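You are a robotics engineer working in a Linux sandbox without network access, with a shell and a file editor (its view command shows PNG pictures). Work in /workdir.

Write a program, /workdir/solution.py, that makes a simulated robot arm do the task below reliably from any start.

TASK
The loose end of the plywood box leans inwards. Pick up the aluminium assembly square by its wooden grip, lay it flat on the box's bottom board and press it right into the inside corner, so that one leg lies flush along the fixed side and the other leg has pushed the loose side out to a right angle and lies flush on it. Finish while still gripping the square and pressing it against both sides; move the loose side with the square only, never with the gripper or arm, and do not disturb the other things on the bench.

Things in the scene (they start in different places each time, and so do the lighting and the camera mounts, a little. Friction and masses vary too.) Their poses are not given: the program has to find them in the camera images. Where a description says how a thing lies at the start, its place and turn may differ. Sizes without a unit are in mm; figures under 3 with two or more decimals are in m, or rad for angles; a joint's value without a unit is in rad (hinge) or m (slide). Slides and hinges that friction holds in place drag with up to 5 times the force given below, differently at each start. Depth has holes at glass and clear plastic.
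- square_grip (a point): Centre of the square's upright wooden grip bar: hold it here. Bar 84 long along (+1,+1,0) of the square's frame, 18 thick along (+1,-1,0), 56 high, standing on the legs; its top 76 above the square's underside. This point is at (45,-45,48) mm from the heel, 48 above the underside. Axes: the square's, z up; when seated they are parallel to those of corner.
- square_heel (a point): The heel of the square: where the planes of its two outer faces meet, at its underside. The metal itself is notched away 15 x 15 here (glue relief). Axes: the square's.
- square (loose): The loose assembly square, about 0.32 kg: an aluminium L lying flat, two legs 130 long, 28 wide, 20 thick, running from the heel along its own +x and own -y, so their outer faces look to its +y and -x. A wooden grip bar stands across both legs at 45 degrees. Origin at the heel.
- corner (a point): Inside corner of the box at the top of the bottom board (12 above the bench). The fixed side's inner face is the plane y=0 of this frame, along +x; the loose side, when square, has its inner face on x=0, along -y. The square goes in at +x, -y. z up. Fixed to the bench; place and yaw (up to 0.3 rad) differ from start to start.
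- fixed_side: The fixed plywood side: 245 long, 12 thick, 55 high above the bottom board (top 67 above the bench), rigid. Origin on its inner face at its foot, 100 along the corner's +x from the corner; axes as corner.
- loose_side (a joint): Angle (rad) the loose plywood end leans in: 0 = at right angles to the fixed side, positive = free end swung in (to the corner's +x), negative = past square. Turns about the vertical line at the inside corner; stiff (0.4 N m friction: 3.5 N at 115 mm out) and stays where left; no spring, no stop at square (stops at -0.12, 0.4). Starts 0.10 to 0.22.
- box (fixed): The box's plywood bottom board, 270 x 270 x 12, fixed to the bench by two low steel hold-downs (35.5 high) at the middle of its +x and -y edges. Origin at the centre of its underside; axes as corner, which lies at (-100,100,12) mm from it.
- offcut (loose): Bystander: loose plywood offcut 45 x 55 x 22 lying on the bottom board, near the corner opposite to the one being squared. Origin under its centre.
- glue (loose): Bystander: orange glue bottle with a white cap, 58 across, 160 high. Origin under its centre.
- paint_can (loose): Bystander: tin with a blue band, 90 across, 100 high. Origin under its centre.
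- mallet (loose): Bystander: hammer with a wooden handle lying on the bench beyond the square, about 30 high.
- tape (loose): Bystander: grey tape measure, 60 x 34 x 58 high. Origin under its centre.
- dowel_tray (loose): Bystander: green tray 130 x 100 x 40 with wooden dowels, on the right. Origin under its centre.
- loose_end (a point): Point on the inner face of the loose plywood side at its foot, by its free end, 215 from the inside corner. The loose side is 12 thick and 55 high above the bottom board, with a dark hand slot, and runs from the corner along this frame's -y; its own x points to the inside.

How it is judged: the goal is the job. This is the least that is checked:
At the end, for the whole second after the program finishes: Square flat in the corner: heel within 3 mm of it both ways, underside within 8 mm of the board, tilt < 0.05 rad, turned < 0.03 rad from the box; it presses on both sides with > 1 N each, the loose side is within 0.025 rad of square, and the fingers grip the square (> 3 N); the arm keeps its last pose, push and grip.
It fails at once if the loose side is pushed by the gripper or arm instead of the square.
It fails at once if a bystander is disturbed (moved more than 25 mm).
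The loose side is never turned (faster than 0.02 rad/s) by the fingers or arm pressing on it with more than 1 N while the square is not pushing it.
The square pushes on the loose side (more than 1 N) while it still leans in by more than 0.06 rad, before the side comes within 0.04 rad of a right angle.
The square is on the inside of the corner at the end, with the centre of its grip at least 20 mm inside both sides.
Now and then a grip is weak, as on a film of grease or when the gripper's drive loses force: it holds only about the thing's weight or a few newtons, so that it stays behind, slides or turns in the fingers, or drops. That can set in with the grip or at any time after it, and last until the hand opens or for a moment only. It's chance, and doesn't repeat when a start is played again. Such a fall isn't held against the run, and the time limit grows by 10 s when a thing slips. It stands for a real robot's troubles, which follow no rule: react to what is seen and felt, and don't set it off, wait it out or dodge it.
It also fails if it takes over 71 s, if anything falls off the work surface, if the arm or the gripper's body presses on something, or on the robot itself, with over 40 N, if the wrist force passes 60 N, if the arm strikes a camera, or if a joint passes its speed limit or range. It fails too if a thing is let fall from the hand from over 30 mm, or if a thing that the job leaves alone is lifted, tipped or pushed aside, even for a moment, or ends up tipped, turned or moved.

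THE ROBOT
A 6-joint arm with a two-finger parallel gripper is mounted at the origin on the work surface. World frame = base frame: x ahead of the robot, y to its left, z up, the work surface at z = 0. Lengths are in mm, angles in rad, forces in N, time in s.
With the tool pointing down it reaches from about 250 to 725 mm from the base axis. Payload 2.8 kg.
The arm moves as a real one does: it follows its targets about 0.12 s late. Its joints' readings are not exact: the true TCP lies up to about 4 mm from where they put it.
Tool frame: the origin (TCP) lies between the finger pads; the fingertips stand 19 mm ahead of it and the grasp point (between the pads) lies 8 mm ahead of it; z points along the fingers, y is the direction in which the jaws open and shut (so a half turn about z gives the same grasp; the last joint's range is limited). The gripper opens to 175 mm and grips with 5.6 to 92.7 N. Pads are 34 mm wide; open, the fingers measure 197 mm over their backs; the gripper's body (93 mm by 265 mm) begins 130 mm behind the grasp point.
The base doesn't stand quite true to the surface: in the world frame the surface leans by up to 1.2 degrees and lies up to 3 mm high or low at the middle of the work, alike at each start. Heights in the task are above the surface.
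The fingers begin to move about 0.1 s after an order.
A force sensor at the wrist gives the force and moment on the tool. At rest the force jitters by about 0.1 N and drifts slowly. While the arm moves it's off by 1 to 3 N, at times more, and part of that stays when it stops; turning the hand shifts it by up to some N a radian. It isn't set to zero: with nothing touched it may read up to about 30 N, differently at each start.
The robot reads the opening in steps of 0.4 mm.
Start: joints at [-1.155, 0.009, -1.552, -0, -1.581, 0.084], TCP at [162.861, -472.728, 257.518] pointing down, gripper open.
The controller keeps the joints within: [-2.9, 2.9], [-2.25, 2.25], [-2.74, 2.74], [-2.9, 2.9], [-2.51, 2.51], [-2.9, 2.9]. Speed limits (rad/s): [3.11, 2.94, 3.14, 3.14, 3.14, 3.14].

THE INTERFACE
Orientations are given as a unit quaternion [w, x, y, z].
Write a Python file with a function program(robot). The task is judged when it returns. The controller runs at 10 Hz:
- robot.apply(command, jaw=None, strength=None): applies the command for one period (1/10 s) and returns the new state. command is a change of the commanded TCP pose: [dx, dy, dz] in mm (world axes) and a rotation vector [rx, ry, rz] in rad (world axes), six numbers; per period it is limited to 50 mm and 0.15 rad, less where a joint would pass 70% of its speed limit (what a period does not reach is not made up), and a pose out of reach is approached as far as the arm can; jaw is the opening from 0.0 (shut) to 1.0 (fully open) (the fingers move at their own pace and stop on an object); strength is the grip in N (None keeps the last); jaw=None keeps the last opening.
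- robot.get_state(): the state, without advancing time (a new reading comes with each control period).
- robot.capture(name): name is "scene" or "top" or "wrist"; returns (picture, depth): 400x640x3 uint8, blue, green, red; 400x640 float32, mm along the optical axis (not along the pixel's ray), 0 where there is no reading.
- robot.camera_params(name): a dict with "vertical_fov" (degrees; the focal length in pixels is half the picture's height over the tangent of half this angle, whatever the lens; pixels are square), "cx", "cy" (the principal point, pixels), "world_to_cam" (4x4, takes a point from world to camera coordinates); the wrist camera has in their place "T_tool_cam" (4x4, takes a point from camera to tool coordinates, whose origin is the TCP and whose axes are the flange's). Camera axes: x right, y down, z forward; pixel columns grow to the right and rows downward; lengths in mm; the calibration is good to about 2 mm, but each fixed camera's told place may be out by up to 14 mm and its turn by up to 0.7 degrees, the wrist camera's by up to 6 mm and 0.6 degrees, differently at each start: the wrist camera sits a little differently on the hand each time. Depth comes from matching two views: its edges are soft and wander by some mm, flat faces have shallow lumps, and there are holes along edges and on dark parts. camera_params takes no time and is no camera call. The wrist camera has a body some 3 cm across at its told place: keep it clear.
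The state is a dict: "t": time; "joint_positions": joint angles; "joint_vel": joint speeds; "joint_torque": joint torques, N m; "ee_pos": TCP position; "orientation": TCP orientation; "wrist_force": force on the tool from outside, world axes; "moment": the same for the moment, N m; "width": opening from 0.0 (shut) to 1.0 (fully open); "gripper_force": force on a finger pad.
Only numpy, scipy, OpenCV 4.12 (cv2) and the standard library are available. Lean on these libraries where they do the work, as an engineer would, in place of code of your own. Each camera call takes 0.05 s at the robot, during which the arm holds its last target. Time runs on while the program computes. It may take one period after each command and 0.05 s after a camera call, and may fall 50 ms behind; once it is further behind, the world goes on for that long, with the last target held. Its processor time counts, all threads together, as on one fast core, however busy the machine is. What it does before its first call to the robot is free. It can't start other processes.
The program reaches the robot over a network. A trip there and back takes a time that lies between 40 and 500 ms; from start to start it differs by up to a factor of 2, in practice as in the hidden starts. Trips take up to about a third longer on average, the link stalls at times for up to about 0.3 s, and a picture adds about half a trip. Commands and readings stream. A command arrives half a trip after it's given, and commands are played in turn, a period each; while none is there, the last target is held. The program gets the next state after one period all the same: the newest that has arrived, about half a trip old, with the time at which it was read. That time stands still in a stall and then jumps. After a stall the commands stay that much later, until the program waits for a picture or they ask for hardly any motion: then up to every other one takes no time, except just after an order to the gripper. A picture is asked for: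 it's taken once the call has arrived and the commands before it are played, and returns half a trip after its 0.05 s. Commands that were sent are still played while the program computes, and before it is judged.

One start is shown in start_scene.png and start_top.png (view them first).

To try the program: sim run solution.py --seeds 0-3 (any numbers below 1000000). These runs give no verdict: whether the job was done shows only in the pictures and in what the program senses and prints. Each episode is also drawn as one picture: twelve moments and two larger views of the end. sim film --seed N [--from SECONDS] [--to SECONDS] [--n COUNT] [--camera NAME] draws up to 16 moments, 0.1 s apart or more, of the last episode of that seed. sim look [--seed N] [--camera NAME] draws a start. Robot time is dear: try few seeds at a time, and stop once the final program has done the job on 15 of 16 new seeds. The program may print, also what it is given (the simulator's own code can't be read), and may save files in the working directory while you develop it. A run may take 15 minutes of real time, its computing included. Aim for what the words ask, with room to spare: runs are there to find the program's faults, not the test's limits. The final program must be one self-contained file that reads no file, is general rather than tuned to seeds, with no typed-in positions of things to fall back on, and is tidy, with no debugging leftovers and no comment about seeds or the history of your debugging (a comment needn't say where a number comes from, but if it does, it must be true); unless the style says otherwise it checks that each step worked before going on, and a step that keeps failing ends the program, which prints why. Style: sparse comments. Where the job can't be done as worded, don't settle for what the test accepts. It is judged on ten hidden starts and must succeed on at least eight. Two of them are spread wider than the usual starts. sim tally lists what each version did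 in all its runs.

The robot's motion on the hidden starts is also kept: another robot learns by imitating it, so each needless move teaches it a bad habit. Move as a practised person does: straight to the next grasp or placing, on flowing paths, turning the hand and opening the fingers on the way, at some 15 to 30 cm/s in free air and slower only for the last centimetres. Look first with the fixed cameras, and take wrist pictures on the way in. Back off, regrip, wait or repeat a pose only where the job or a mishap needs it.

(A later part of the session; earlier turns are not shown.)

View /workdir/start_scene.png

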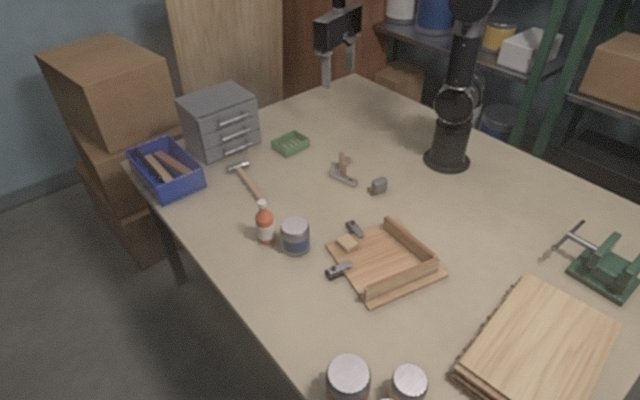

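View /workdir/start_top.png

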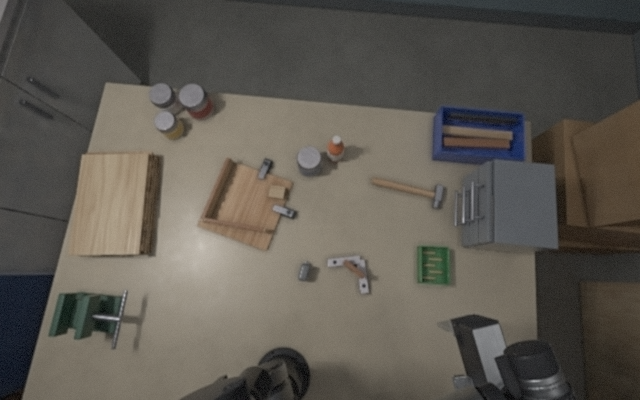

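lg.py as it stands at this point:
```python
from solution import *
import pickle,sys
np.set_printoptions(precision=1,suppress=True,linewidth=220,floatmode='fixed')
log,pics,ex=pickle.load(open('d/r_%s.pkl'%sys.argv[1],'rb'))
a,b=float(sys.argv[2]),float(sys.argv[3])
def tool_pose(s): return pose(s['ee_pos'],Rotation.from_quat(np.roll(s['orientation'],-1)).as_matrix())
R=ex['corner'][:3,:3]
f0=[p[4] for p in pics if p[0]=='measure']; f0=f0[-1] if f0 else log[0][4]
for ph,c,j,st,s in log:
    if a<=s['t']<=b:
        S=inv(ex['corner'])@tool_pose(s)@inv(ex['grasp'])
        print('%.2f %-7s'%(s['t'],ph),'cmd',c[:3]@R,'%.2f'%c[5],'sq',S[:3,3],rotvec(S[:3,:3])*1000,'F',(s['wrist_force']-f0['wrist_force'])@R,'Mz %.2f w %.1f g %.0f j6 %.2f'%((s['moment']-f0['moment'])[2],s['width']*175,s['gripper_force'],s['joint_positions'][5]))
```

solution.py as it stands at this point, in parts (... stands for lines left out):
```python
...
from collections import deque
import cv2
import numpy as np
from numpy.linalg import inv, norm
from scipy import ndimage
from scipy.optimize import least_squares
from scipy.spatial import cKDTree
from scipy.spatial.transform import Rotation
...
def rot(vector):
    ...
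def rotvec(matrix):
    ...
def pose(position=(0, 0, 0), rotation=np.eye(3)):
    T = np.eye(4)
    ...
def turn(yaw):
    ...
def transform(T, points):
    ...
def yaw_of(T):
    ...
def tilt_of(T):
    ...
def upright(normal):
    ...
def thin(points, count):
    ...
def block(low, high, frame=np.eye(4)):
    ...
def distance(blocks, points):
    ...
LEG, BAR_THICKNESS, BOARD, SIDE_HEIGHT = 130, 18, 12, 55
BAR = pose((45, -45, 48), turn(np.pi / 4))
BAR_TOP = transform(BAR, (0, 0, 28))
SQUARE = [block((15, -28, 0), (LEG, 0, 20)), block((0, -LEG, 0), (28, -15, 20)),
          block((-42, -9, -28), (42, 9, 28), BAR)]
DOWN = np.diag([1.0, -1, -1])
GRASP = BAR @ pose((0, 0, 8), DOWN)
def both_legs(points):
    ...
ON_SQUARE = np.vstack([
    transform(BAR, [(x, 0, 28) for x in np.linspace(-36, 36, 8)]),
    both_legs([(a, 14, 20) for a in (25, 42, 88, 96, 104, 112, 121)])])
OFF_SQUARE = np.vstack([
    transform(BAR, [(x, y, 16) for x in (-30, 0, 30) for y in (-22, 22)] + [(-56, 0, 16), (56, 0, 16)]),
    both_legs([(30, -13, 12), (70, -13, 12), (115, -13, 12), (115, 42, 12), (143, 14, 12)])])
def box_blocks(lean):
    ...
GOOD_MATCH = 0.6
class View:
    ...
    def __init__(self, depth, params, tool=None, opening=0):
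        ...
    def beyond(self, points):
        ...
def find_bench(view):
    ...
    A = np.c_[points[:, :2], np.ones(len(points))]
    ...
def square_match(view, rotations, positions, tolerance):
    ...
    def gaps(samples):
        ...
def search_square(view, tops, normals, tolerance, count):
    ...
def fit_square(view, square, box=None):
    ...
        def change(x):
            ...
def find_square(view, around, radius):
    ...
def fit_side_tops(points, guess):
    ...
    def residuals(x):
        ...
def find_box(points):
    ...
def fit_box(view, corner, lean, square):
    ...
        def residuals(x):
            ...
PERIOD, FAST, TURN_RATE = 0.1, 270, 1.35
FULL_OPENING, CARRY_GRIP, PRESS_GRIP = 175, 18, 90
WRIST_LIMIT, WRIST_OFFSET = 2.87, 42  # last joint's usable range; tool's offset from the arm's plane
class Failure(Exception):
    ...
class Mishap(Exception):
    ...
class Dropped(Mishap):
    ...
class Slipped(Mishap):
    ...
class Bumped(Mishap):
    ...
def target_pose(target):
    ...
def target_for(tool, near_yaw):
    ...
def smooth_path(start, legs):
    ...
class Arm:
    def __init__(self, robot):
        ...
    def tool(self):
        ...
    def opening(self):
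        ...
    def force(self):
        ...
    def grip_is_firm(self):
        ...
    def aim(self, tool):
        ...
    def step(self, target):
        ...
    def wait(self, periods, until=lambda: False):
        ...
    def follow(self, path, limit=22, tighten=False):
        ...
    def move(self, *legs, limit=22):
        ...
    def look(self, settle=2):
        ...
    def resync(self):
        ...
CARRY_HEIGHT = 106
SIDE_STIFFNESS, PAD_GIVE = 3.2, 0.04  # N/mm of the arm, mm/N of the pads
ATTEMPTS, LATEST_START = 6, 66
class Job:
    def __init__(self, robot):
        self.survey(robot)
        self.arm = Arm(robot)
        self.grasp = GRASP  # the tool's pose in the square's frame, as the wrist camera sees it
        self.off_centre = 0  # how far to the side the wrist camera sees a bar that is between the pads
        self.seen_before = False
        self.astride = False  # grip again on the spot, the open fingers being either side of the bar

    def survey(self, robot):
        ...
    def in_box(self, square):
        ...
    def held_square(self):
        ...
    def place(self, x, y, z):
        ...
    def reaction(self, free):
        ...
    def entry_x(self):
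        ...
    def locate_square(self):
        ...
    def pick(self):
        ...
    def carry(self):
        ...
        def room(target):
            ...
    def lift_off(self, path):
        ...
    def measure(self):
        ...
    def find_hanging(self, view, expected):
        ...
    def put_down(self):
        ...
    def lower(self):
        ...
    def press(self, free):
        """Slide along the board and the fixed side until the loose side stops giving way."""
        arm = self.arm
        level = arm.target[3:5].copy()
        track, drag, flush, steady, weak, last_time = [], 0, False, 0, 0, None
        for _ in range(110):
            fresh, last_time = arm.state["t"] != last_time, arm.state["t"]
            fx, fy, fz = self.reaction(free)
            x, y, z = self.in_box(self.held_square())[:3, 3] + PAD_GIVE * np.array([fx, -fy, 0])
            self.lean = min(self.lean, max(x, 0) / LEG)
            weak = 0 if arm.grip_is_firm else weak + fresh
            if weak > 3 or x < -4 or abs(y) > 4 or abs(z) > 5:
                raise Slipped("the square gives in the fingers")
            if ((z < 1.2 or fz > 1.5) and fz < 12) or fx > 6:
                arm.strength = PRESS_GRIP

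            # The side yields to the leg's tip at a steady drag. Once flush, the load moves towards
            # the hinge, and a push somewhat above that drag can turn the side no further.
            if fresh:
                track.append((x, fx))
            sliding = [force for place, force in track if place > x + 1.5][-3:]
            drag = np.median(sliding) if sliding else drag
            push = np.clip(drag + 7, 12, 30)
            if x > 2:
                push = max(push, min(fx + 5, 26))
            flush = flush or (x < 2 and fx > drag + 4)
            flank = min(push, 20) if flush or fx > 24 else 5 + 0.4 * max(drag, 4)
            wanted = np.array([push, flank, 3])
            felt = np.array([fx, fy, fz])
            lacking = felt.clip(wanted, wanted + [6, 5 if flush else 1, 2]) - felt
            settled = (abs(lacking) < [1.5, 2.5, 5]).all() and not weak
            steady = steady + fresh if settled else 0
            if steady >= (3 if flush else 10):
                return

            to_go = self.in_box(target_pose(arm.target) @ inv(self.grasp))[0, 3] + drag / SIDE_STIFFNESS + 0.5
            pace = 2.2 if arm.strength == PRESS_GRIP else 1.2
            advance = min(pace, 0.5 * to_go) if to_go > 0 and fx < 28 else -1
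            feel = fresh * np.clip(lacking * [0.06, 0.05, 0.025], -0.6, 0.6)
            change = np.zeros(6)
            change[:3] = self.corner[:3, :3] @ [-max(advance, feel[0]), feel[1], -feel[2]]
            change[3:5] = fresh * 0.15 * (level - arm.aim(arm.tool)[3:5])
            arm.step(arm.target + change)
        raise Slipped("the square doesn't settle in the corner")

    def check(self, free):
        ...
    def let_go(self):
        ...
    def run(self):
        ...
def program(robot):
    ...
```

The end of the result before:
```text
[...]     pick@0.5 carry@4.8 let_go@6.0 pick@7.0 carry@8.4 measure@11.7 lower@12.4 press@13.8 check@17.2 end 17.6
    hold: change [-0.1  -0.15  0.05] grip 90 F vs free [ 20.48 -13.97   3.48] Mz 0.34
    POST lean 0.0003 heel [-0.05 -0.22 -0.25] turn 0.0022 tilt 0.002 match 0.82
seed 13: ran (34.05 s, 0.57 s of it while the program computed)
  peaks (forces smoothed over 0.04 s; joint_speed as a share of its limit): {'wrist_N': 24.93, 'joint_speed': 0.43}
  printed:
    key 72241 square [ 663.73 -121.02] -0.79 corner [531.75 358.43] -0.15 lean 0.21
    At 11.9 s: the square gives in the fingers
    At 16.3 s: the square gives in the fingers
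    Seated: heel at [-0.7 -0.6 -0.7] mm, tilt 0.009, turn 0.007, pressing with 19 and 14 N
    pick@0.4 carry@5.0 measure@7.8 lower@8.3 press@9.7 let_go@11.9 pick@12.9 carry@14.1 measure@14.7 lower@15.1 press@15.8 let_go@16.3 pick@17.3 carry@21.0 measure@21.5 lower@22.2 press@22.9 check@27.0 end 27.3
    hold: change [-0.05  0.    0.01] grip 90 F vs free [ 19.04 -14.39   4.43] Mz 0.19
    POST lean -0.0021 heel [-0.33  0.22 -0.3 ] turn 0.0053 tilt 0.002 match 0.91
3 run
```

```bash
cd /workdir; python3 lg.py 72241 22.8 27.3 | cut -c1-170;  python3 lg.py 14554 13.6 18.1 | cut -c1-170
```

```text
22.88 lower   cmd [-0.2  0.2 -0.2] 0.00 sq [ 6.9 -3.3  3.4] [-0.5 -1.9 -1.7] F [-0.0 -0.2  0.1] Mz -0.02 w 17.9 g 18 j6 -0.10
22.98 press   cmd [-1.2  0.3 -0.1] 0.00 sq [ 6.3 -1.8  2.1] [-0.3 -2.0 -0.6] F [-0.7  0.3 -0.1] Mz -0.03 w 17.9 g 18 j6 -0.10
23.07 press   cmd [-1.2  0.3 -0.1] 0.00 sq [ 5.9 -0.8  1.7] [-0.0 -2.4  0.0] F [-0.5  0.4 -0.7] Mz -0.02 w 17.9 g 18 j6 -0.10
23.07 press   cmd [-1.2  0.4 -0.1] 0.00 sq [ 5.9 -0.8  1.7] [-0.0 -2.4  0.0] F [-0.5  0.4 -0.7] Mz -0.02 w 17.9 g 18 j6 -0.10
23.27 press   cmd [-0.7 -0.0 -0.0] 0.00 sq [ 4.0 -0.6  0.5] [-1.5 -0.7  0.0] F [ 0.4 -3.6  0.3] Mz 0.02 w 17.9 g 18 j6 -0.10
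23.38 press   cmd [-0.6  0.1 -0.1] 0.00 sq [ 3.0 -0.6 -0.4] [-2.3  0.2  0.2] F [ 2.8 -7.0  6.6] Mz -0.03 w 17.9 g 18 j6 -0.10
23.48 press   cmd [-0.6  0.0  0.0] 0.00 sq [ 2.3 -0.5 -0.4] [-2.3  0.2 -0.0] F [ 2.2 -6.7  3.8] Mz -0.03 w 17.9 g 18 j6 -0.10
23.57 press   cmd [-0.6  0.0  0.0] 0.00 sq [ 1.9 -0.5 -0.3] [-2.0 -0.5  0.1] F [ 5.8 -9.4  2.2] Mz 0.16 w 17.9 g 90 j6 -0.10
23.68 press   cmd [-0.4 -0.1 -0.0] 0.00 sq [ 1.9 -0.5 -0.3] [-1.4 -1.3 -0.1] F [  7.8 -10.1   1.6] Mz 0.22 w 17.9 g 90 j6 -0.10
23.77 press   cmd [-0.3 -0.1 -0.0] 0.00 sq [ 1.9 -0.5 -0.3] [-0.9 -2.1 -0.2] F [ 9.1 -9.8  0.9] Mz 0.27 w 17.9 g 90 j6 -0.10
23.88 press   cmd [-0.3 -0.1 -0.1] 0.00 sq [ 1.8 -0.4 -0.2] [-0.4 -3.0 -0.2] F [ 9.8 -9.7  0.8] Mz 0.25 w 17.9 g 90 j6 -0.09
23.98 press   cmd [-0.3 -0.1 -0.1] 0.00 sq [ 1.6 -0.4 -0.1] [ 0.1 -3.5 -0.2] F [ 9.4 -9.0  0.5] Mz 0.25 w 17.9 g 90 j6 -0.09
24.07 press   cmd [-0.2  0.1 -0.1] 0.00 sq [ 1.4 -0.4 -0.1] [ 0.3 -3.7 -0.0] F [ 9.5 -8.3  0.2] Mz 0.23 w 17.9 g 90 j6 -0.09
24.18 press   cmd [-0.2  0.2 -0.1] 0.00 sq [ 1.2 -0.4 -0.1] [ 0.5 -3.9  0.1] F [ 8.9 -7.5  0.5] Mz 0.21 w 17.9 g 90 j6 -0.09
24.27 press   cmd [-0.2  0.2 -0.1] 0.00 sq [ 1.0 -0.4 -0.1] [ 0.7 -4.0  0.2] F [ 9.0 -6.8  0.3] Mz 0.19 w 17.9 g 90 j6 -0.09
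24.38 press   cmd [-0.2  0.3 -0.1] 0.00 sq [ 1.0 -0.5 -0.1] [ 0.6 -4.0  0.2] F [ 9.5 -7.7  0.6] Mz 0.17 w 17.9 g 90 j6 -0.09
24.48 press   cmd [-0.2  0.2 -0.1] 0.00 sq [ 1.0 -0.4 -0.0] [ 0.6 -4.1  0.3] F [ 9.7 -8.6  0.8] Mz 0.16 w 17.9 g 90 j6 -0.09
24.57 press   cmd [-0.1  0.2 -0.1] 0.00 sq [ 0.9 -0.5 -0.1] [ 0.4 -3.9  0.3] F [ 9.9 -9.5  1.2] Mz 0.17 w 17.9 g 90 j6 -0.09
24.68 press   cmd [-0.1  0.1 -0.0] 0.00 sq [ 0.9 -0.5 -0.0] [ 0.4 -4.0  0.2] F [  9.9 -10.7   1.3] Mz 0.19 w 17.9 g 90 j6 -0.09
24.77 press   cmd [-0.1  0.1 -0.0] 0.00 sq [ 0.9 -0.4 -0.0] [ 0.4 -4.1  0.1] F [  9.9 -11.5   1.3] Mz 0.18 w 17.9 g 90 j6 -0.09
24.88 press   cmd [-0.1  0.0 -0.0] 0.00 sq [ 0.9 -0.4 -0.1] [ 0.4 -4.0  0.1] F [ 10.5 -12.1   1.3] Mz 0.18 w 17.9 g 90 j6 -0.09
24.98 press   cmd [-0.1  0.0 -0.0] 0.00 sq [ 0.9 -0.4 -0.1] [ 0.4 -4.1  0.1] F [ 10.3 -12.4   1.2] Mz 0.17 w 17.9 g 90 j6 -0.09
25.07 press   cmd [-0.1 -0.0 -0.0] 0.00 sq [ 0.8 -0.4 -0.1] [ 0.3 -3.8  0.1] F [  9.9 -10.4  -0.5] Mz 0.19 w 17.9 g 90 j6 -0.09
25.18 press   cmd [-0.1  0.1 -0.1] 0.00 sq [ 0.7 -0.4  0.0] [ 0.1 -3.6  0.2] F [  9.9 -11.0  -2.3] Mz 0.16 w 17.9 g 90 j6 -0.09
25.27 press   cmd [-0.1  0.1 -0.1] 0.00 sq [ 0.6 -0.5  0.0] [-0.2 -3.3  0.1] F [ 10.0 -10.9  -1.9] Mz 0.15 w 17.9 g 90 j6 -0.09
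25.38 press   cmd [-0.1  0.1 -0.1] 0.00 sq [ 0.6 -0.5 -0.0] [-0.4 -3.0  0.3] F [  9.9 -10.9  -1.5] Mz 0.16 w 17.9 g 90 j6 -0.09
25.48 press   cmd [-0.1  0.1 -0.1] 0.00 sq [ 0.5 -0.5  0.0] [-0.7 -2.3  0.2] F [ 10.2 -11.5  -0.3] Mz 0.19 w 17.9 g 90 j6 -0.09
25.57 press   cmd [-0.1  0.0 -0.1] 0.00 sq [ 0.3 -0.5 -0.1] [-0.8 -1.8  0.2] F [ 10.1 -11.8  -0.1] Mz 0.20 w 17.9 g 90 j6 -0.09
25.68 press   cmd [-0.3  0.2 -0.1] 0.00 sq [ 0.2 -0.4 -0.1] [-0.9 -1.4  0.0] F [ 10.1 -12.0   0.7] Mz 0.22 w 17.9 g 90 j6 -0.09
25.77 press   cmd [-0.4  0.2 -0.1] 0.00 sq [ 0.0 -0.4 -0.1] [-0.9 -1.0 -0.0] F [ 10.2 -11.9   1.0] Mz 0.21 w 17.9 g 90 j6 -0.09
25.88 press   cmd [-0.4  0.2 -0.1] 0.00 sq [-0.0 -0.4 -0.1] [-0.9 -0.9 -0.0] F [ 10.5 -12.3   0.8] Mz 0.23 w 17.9 g 90 j6 -0.09
25.98 press   cmd [-0.4  0.2 -0.1] 0.00 sq [ 0.0 -0.5 -0.2] [-0.9 -0.8 -0.2] F [ 10.7 -12.7   0.8] Mz 0.23 w 17.9 g 90 j6 -0.09
26.07 press   cmd [-0.3  0.2 -0.1] 0.00 sq [-0.2 -0.5 -0.2] [-1.2 -0.7  0.2] F [ 11.1 -14.7  -0.4] Mz 0.15 w 17.9 g 90 j6 -0.09
26.18 press   cmd [-0.3  0.1 -0.1] 0.00 sq [-0.3 -0.4 -0.1] [-1.3 -0.6  0.2] F [ 11.8 -16.2  -0.7] Mz 0.14 w 17.9 g 90 j6 -0.09
26.27 press   cmd [-0.3  0.0 -0.1] 0.00 sq [-0.4 -0.4 -0.2] [-1.5 -0.4  0.1] F [ 12.5 -17.5  -0.3] Mz 0.18 w 17.9 g 90 j6 -0.09
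26.38 press   cmd [-0.2  0.0 -0.1] 0.00 sq [-0.4 -0.4 -0.1] [-1.5 -0.5 -0.1] F [ 12.8 -18.8   0.4] Mz 0.19 w 17.9 g 90 j6 -0.09
26.48 press   cmd [-0.2 -0.0 -0.1] 0.00 sq [-0.5 -0.4 -0.1] [-1.5 -0.4 -0.1] F [ 12.4 -18.5   4.0] Mz 0.22 w 17.9 g 90 j6 -0.09
26.57 press   cmd [-0.2 -0.0  0.0] 0.00 sq [-0.5 -0.4 -0.2] [-1.6 -0.4 -0.3] F [ 13.4 -18.7   7.6] Mz 0.20 w 17.9 g 90 j6 -0.09
26.68 press   cmd [-0.2 -0.0  0.1] 0.00 sq [-0.6 -0.4 -0.3] [-1.7 -0.4 -0.1] F [ 14.5 -18.5  10.6] Mz 0.21 w 17.9 g 90 j6 -0.09
26.77 press   cmd [-0.1  0.0  0.1] 0.00 sq [-0.6 -0.4 -0.2] [-1.6 -0.4 -0.3] F [ 17.6 -15.9   7.2] Mz 0.16 w 17.9 g 90 j6 -0.09
26.88 press   cmd [-0.0  0.0  0.1] 0.00 sq [-0.6 -0.4 -0.2] [-1.3 -0.8 -0.2] F [ 18.6 -15.7   6.2] Mz 0.17 w 17.9 g 90 j6 -0.09
26.98 press   cmd [-0.0  0.0  0.0] 0.00 sq [-0.6 -0.3 -0.2] [-1.1 -1.0 -0.2] F [ 18.7 -14.8   5.0] Mz 0.16 w 17.9 g 90 j6 -0.09
13.64 lower   cmd [-0.3  0.4 -0.4] 0.00 sq [38.7 -3.0  3.6] [ 0.4 -0.6 -0.8] F [-0.2 -0.1  0.1] Mz 0.01 w 17.9 g 18 j6 0.19
13.74 press   cmd [-1.2  0.3 -0.1] 0.00 sq [37.3 -1.5  2.0] [ 0.2 -0.4 -0.0] F [-0.1 -0.0  0.2] Mz 0.01 w 17.9 g 18 j6 0.19
13.84 press   cmd [-1.2  0.3 -0.1] 0.00 sq [36.8 -0.6  1.3] [ 0.4 -0.5  0.1] F [-0.3  0.1  0.2] Mz 0.01 w 17.9 g 18 j6 0.19
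13.94 press   cmd [-1.2  0.3 -0.1] 0.00 sq [36.4 -0.2  1.1] [ 0.2 -0.5 -0.2] F [ 0.6 -4.3  1.2] Mz 0.01 w 17.9 g 18 j6 0.19
14.04 press   cmd [-2.2  0.1 -0.0] 0.00 sq [36.0 -0.1  1.0] [-0.3 -0.4 -1.1] F [  2.5 -11.6   2.3] Mz -0.01 w 17.9 g 18 j6 0.19
14.14 press   cmd [-2.2 -0.2 -0.0] 0.00 sq [35.1 -0.1  0.5] [-1.1  0.0 -1.5] F [  2.1 -10.2   1.4] Mz 0.02 w 17.9 g 90 j6 0.20
14.24 press   cmd [-2.2 -0.1 -0.0] 0.00 sq [34.1 -0.2  0.2] [-2.3 -0.3 -1.8] F [  5.1 -10.7   9.6] Mz -0.03 w 17.9 g 90 j6 0.20
14.34 press   cmd [-2.2 -0.2  0.1] 0.00 sq [32.0 -0.2  0.3] [-2.6  0.1 -1.8] F [ 3.7 -8.4  8.2] Mz -0.02 w 17.9 g 90 j6 0.20
14.44 press   cmd [-2.2 -0.0  0.1] 0.00 sq [29.7 -0.2  0.3] [-2.4 -0.1 -1.5] F [ 3.3 -8.0  8.1] Mz -0.03 w 17.9 g 90 j6 0.20
14.54 press   cmd [-2.2 -0.0  0.1] 0.00 sq [27.6 -0.1  0.3] [-1.9 -0.6 -0.9] F [ 8.6 -9.8  7.4] Mz 0.11 w 17.9 g 90 j6 0.21
14.64 press   cmd [-2.2 -0.1  0.1] 0.00 sq [26.0 -0.1  0.3] [-1.0 -1.3 -1.1] F [ 7.0 -7.0  6.1] Mz 0.16 w 17.9 g 90 j6 0.21
14.74 press   cmd [-2.2 -0.0  0.0] 0.00 sq [23.8 -0.0  0.4] [-0.6 -1.5 -0.8] F [ 6.1 -6.2  5.1] Mz 0.15 w 17.9 g 90 j6 0.21
14.84 press   cmd [-2.2  0.1  0.0] 0.00 sq [21.7  0.0  0.4] [-0.2 -1.7 -0.8] F [ 5.8 -5.4  4.9] Mz 0.14 w 17.9 g 90 j6 0.21
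14.94 press   cmd [-2.2  0.1  0.0] 0.00 sq [19.6  0.0  0.5] [ 0.1 -1.8 -0.6] F [ 6.2 -5.7  4.7] Mz 0.13 w 17.9 g 90 j6 0.22
15.04 press   cmd [-2.2  0.1  0.0] 0.00 sq [17.5  0.1  0.5] [ 0.1 -1.8 -0.6] F [ 5.9 -6.0  4.0] Mz 0.11 w 17.9 g 90 j6 0.22
15.14 press   cmd [-2.2  0.1  0.0] 0.00 sq [15.4  0.1  0.5] [ 0.1 -1.8 -0.5] F [ 6.1 -5.9  4.9] Mz 0.10 w 17.9 g 90 j6 0.22
15.24 press   cmd [-2.2  0.1  0.0] 0.00 sq [13.2  0.1  0.5] [-0.1 -1.6 -0.6] F [ 5.8 -5.8  4.1] Mz 0.10 w 17.9 g 90 j6 0.22
15.34 press   cmd [-2.2  0.1 -0.0] 0.00 sq [11.1  0.1  0.5] [-0.3 -1.5 -0.4] F [ 6.0 -5.6  4.6] Mz 0.08 w 17.9 g 90 j6 0.23
15.44 press   cmd [-2.2  0.1  0.0] 0.00 sq [9.0 0.1 0.5] [-0.4 -1.4 -0.4] F [ 6.2 -6.7  4.4] Mz 0.08 w 17.9 g 90 j6 0.23
15.54 press   cmd [-1.1  0.0 -0.0] 0.00 sq [6.8 0.2 0.6] [-0.4 -1.3 -0.3] F [ 6.2 -6.2  4.6] Mz 0.07 w 17.9 g 90 j6 0.23
15.64 press   cmd [-0.5  0.1 -0.0] 0.00 sq [4.7 0.2 0.6] [-0.6 -1.2 -0.3] F [ 7.3 -6.0  5.5] Mz 0.08 w 17.9 g 90 j6 0.24
15.74 press   cmd [-0.4  0.1  0.0] 0.00 sq [2.8 0.2 0.6] [-0.7 -1.1 -0.1] F [ 6.4 -6.8  4.8] Mz 0.03 w 17.9 g 90 j6 0.24
15.84 press   cmd [-0.4  0.0 -0.0] 0.00 sq [1.8 0.2 0.7] [-0.8 -1.0 -0.1] F [ 6.0 -6.7  5.0] Mz 0.03 w 17.9 g 90 j6 0.24
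15.94 press   cmd [-0.4  0.0  0.0] 0.00 sq [1.3 0.2 0.6] [-0.9 -1.0 -0.1] F [ 6.3 -6.6  4.8] Mz 0.03 w 17.9 g 90 j6 0.24
16.04 press   cmd [-0.4  0.0  0.0] 0.00 sq [1.0 0.3 0.7] [-0.8 -1.0 -0.1] F [ 6.1 -6.5  4.9] Mz 0.04 w 17.9 g 90 j6 0.24
16.14 press   cmd [-0.4  0.1 -0.0] 0.00 sq [0.6 0.2 0.6] [-0.9 -0.9 -0.2] F [ 6.3 -6.7  4.8] Mz 0.04 w 17.9 g 90 j6 0.24
16.24 press   cmd [-0.4  0.0 -0.0] 0.00 sq [0.3 0.2 0.7] [-0.8 -1.0 -0.1] F [ 6.5 -6.7  4.7] Mz 0.03 w 17.9 g 90 j6 0.24
16.34 press   cmd [-0.4  0.0  0.0] 0.00 sq [-0.1  0.3  0.7] [-0.7 -0.8 -0.1] F [ 6.8 -6.8  4.9] Mz 0.02 w 17.9 g 90 j6 0.24
16.44 press   cmd [-0.4  0.0 -0.0] 0.00 sq [-0.4  0.3  0.7] [-0.6 -0.8 -0.2] F [ 8.6 -7.6  4.7] Mz 0.02 w 17.9 g 90 j6 0.24
16.54 press   cmd [-0.3  0.0 -0.0] 0.00 sq [-0.5  0.3  0.7] [-0.4 -1.0 -0.5] F [10.0 -8.1  4.3] Mz 0.05 w 17.9 g 90 j6 0.24
16.64 press   cmd [-0.2  0.0  0.0] 0.00 sq [-0.5  0.4  0.8] [ 0.1 -1.4 -0.6] F [11.8 -8.3  4.1] Mz 0.06 w 17.9 g 90 j6 0.24
16.74 press   cmd [-0.1  0.2 -0.0] 0.00 sq [-0.5  0.4  0.8] [ 0.3 -1.6 -0.9] F [13.0 -8.7  3.7] Mz 0.06 w 17.9 g 90 j6 0.24
16.84 press   cmd [-0.0  0.2  0.0] 0.00 sq [-0.6  0.4  0.8] [ 0.5 -1.7 -1.1] F [13.6 -8.7  3.5] Mz 0.04 w 17.9 g 90 j6 0.24
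16.94 press   cmd [-0.0  0.2  0.0] 0.00 sq [-0.6  0.4  0.8] [ 0.5 -1.8 -1.2] F [14.3 -9.2  3.4] Mz 0.02 w 17.9 g 90 j6 0.24
17.04 press   cmd [-0.0  0.2 -0.0] 0.00 sq [-0.6  0.4  0.8] [ 0.6 -1.8 -1.3] F [14.5 -9.6  3.5] Mz 0.02 w 17.9 g 90 j6 0.24
17.14 press   cmd [ 0.0  0.2 -0.0] 0.00 sq [-0.6  0.4  0.8] [ 0.6 -1.8 -1.5] F [14.6 -9.9  3.8] Mz -0.00 w 17.9 g 90 j6 0.24
17.24 press   cmd [0.0 0.2 0.0] 0.00 sq [-0.6  0.4  0.8] [ 0.5 -1.8 -1.5] F [ 14.8 -10.0   4.0] Mz -0.00 w 17.9 g 90 j6 0.24
17.34 press   cmd [0.0 0.2 0.0] 0.00 sq [-0.6  0.4  0.8] [ 0.5 -1.8 -1.5] F [ 14.8 -10.1   3.8] Mz -0.00 w 17.9 g 90 j6 0.24
17.44 press   cmd [-0.0  0.2  0.0] 0.00 sq [-0.6  0.4  0.8] [ 0.5 -1.8 -1.5] F [ 14.2 -10.9   2.1] Mz 0.00 w 17.9 g 90 j6 0.24
17.54 press   cmd [-0.0  0.1 -0.0] 0.00 sq [-0.6  0.5  0.9] [ 0.6 -1.8 -1.4] F [ 13.6 -12.2   0.0] Mz -0.00 w 17.9 g 90 j6 0.24
17.64 press   cmd [-0.0  0.1 -0.1] 0.00 sq [-0.5  0.4  0.9] [ 0.4 -1.8 -1.4] F [ 13.5 -12.9   0.5] Mz 0.01 w 17.9 g 90 j6 0.24
18.05 check   cmd [0.0 0.0 0.0] 0.00 sq [-0.7  0.4  0.8] [-0.7 -1.1 -1.3] F [ 12.7 -13.8   1.8] Mz -0.01 w 17.9 g 90 j6 0.24
```

```bash
cd /workdir; python3 - <<'E'
s=open('solution.py').read()
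def rep(a,b):
    global s
    assert s.count(a)==1,a
    s=s.replace(a,b)
rep("        self.seen_before = False\n","        self.drag = 0  # the force at which the loose side was last felt to yield\n        self.seen_before = False\n")
rep("track, drag, flush, steady, weak, last_time = [], 0, False, 0, 0, None","least_drag = min(self.drag, 15)\n        track, flush, steady, weak, last_time = [], False, 0, 0, None")
rep("            drag = np.median(sliding) if sliding else drag\n","            drag = self.drag = max(np.median(sliding) if sliding else 0, least_drag)\n")
rep("drag / SIDE_STIFFNESS + 0.5","drag / SIDE_STIFFNESS + 1.3")
rep("self.lean = min(self.lean, max(x, 0) / LEG)\n","self.lean = min(self.lean, max(x, 0) / LEG)\n")
open('solution.py','w').write(s)
E
awk 'length>120' solution.py; sim run solution.py --seeds 100-107 | grep -v drawn
```

```text
seed 100: ran (14.85 s, 0.3 s of it while the program computed)
  peaks (forces smoothed over 0.04 s; joint_speed as a share of its limit): {'wrist_N': 24.63, 'joint_speed': 0.21}
  printed:
    Seated: heel at [-1.8  0.4 -0.1] mm, tilt 0.006, turn 0.008, pressing with 16 and 18 N
seed 101: ran (14.95 s, 0.39 s of it while the program computed)
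  peaks (forces smoothed over 0.04 s; joint_speed as a share of its limit): {'wrist_N': 21.42, 'joint_speed': 0.33}
  printed:
    Seated: heel at [0.3 1.2 0.7] mm, tilt 0.006, turn 0.008, pressing with 14 and 14 N
seed 102: ran (15.68 s, 0.29 s of it while the program computed)
  peaks (forces smoothed over 0.04 s; joint_speed as a share of its limit): {'wrist_N': 24.88, 'joint_speed': 0.18}
  printed:
    Seated: heel at [-1.4  1.1  0.6] mm, tilt 0.007, turn 0.004, pressing with 15 and 18 N
seed 103: ran (14.93 s, 0.25 s of it while the program computed)
  peaks (forces smoothed over 0.04 s; joint_speed as a share of its limit): {'wrist_N': 24.94, 'joint_speed': 0.32}
  printed:
    Seated: heel at [0.1 1.1 0.5] mm, tilt 0.008, turn -0.003, pressing with 16 and 18 N
seed 104: ran (14.85 s, 0.3 s of it while the program computed)
  peaks (forces smoothed over 0.04 s; joint_speed as a share of its limit): {'wrist_N': 24.15, 'joint_speed': 0.23}
  printed:
    Seated: heel at [-1.4 -0.1  0.5] mm, tilt 0.005, turn 0.008, pressing with 16 and 18 N
seed 105: ran (14.85 s, 0.23 s of it while the program computed)
  peaks (forces smoothed over 0.04 s; joint_speed as a share of its limit): {'wrist_N': 23.68, 'joint_speed': 0.32}
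  printed:
    Seated: heel at [-0.7 -0.4 -0.2] mm, tilt 0.006, turn 0.015, pressing with 14 and 17 N
seed 106: ran (16.19 s, 0.25 s of it while the program computed)
  peaks (forces smoothed over 0.04 s; joint_speed as a share of its limit): {'wrist_N': 27.05, 'joint_speed': 0.48}
  printed:
    Seated: heel at [0.1 0.3 0.3] mm, tilt 0.005, turn 0.001, pressing with 18 and 21 N
seed 107: ran (16.04 s, 0.25 s of it while the program computed)
  peaks (forces smoothed over 0.04 s; joint_speed as a share of its limit): {'wrist_N': 25.95, 'joint_speed': 0.42}
  printed:
    Seated: heel at [0.2 0.  0.3] mm, tilt 0.007, turn 0.005, pressing with 17 and 19 N
8 run
```

```bash
cd /workdir; sim run solution.py --seeds 108-115 | grep -v drawn; python3 - <<'E'
import glob,cv2,numpy as np,os
t=[];w=[]
for s in range(100,116):
    im=cv2.imread(max(glob.glob('pics/film_*_%d.png'%s),key=os.path.getmtime))
    a=im[675:1030,100:500].copy(); cv2.putText(a,str(s),(5,25),0,.8,(0,255,255),2); w.append(a)
    a=cv2.resize(im[790:1000,690:930],(400,350),interpolation=cv2.INTER_CUBIC); cv2.putText(a,str(s),(5,25),0,.8,(0,255,255),2); t.append(a)
g=lambda l:np.vstack([np.hstack(l[i:i+4]) for i in range(0,16,4)])
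cv2.imwrite('a.png',g(w));cv2.imwrite('b.png',g(t))
E
sim tally | tail -15
```

View /workdir/a.png

View /workdir/b.png

```text
seed 108: ran (19.31 s, 0.37 s of it while the program computed)
  peaks (forces smoothed over 0.04 s; joint_speed as a share of its limit): {'wrist_N': 28.19, 'joint_speed': 0.32}
  printed:
    At 5.9 s: the grip has faded
    Seated: heel at [-0.7  0.1  0.1] mm, tilt 0.007, turn 0.003, pressing with 20 and 20 N
seed 109: ran (15.46 s, 0.24 s of it while the program computed)
  peaks (forces smoothed over 0.04 s; joint_speed as a share of its limit): {'wrist_N': 20.69, 'joint_speed': 0.59}
  printed:
    Seated: heel at [-0.8  1.5  1. ] mm, tilt 0.007, turn -0.002, pressing with 15 and 13 N
seed 110: ran (15.2 s, 0.33 s of it while the program computed)
  peaks (forces smoothed over 0.04 s; joint_speed as a share of its limit): {'wrist_N': 22.72, 'joint_speed': 0.59}
  printed:
    Seated: heel at [-0.4 -0.   0.5] mm, tilt 0.005, turn 0.005, pressing with 15 and 16 N
seed 111: ran (16.07 s, 0.33 s of it while the program computed)
  peaks (forces smoothed over 0.04 s; joint_speed as a share of its limit): {'wrist_N': 23.88, 'joint_speed': 0.36}
  printed:
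    Seated: heel at [-0.3  0.7  0.5] mm, tilt 0.006, turn 0.007, pressing with 15 and 16 N
seed 112: ran (40.56 s, 1.04 s of it while the program computed)
  peaks (forces smoothed over 0.04 s; joint_speed as a share of its limit): {'wrist_N': 24.33, 'joint_speed': 0.44}
  printed:
    At 10.8 s: the square has slipped in the fingers
    At 15.4 s: the square gives in the fingers
    At 22.2 s: the square gives in the fingers
    At 26.7 s: the square gives in the fingers
    Seated: heel at [-0.4 -0.2 -0.5] mm, tilt 0.007, turn 0.008, pressing with 17 and 18 N
seed 113: ran (14.27 s, 0.26 s of it while the program computed)
  peaks (forces smoothed over 0.04 s; joint_speed as a share of its limit): {'wrist_N': 21.77, 'joint_speed': 0.17}
  printed:
    Seated: heel at [-0.3  1.5  0.7] mm, tilt 0.008, turn -0.006, pressing with 16 and 15 N
seed 114: ran (20.95 s, 0.3 s of it while the program computed)
  peaks (forces smoothed over 0.04 s; joint_speed as a share of its limit): {'wrist_N': 25.35, 'joint_speed': 0.51}
  printed:
    At 7.8 s: the square has left the fingers
    Seated: heel at [ 1.1 -0.3  0.3] mm, tilt 0.009, turn 0.005, pressing with 15 and 18 N
seed 115: ran (14.54 s, 0.32 s of it while the program computed)
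  peaks (forces smoothed over 0.04 s; joint_speed as a share of its limit): {'wrist_N': 22.69, 'joint_speed': 0.31}
  printed:
    Seated: heel at [-0.2 -0.2  0.3] mm, tilt 0.009, turn 0.004, pressing with 15 and 16 N
8 run
version 1, probe.py: 6 runs, on seeds 0-5; peak wrist force 0 N, highest fall 0 mm, largest shift of a thing to be left alone 0 mm
version 2, probe2.py: 2 runs, on seeds 0-1; peak wrist force 31 N, highest fall 0 mm, largest shift of a thing to be left alone 0 mm
version 3, dev.py: 3 runs, on seeds 0-2; peak wrist force 26 N, highest fall 0 mm, largest shift of a thing to be left alone 0 mm
version 4, dev.py: 4 runs, on seeds 0-1,3-4; peak wrist force 27 N, highest fall 50 mm, largest shift of a thing to be left alone 0 mm
version 5, dev.py: 4 runs, on seeds 4-7; peak wrist force 26 N, highest fall 69 mm, largest shift of a thing to be left alone 0 mm
version 6, dev.py: 6 runs, on seeds 10-15; peak wrist force 29 N, highest fall 0 mm, largest shift of a thing to be left alone 0 mm
version 7, dev.py: 4 runs, on seeds 10-13; peak wrist force 44 N, highest fall 94 mm, largest shift of a thing to be left alone 1 mm
version 8, dev.py: 3 runs, on seeds 11-13; peak wrist force 36 N, highest fall 0 mm, largest shift of a thing to be left alone 0 mm
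version 9, solution.py as it stands: 16 runs, on seeds 100-115; peak wrist force 28 N, highest fall 50 mm, largest shift of a thing to be left alone 0 mm
```

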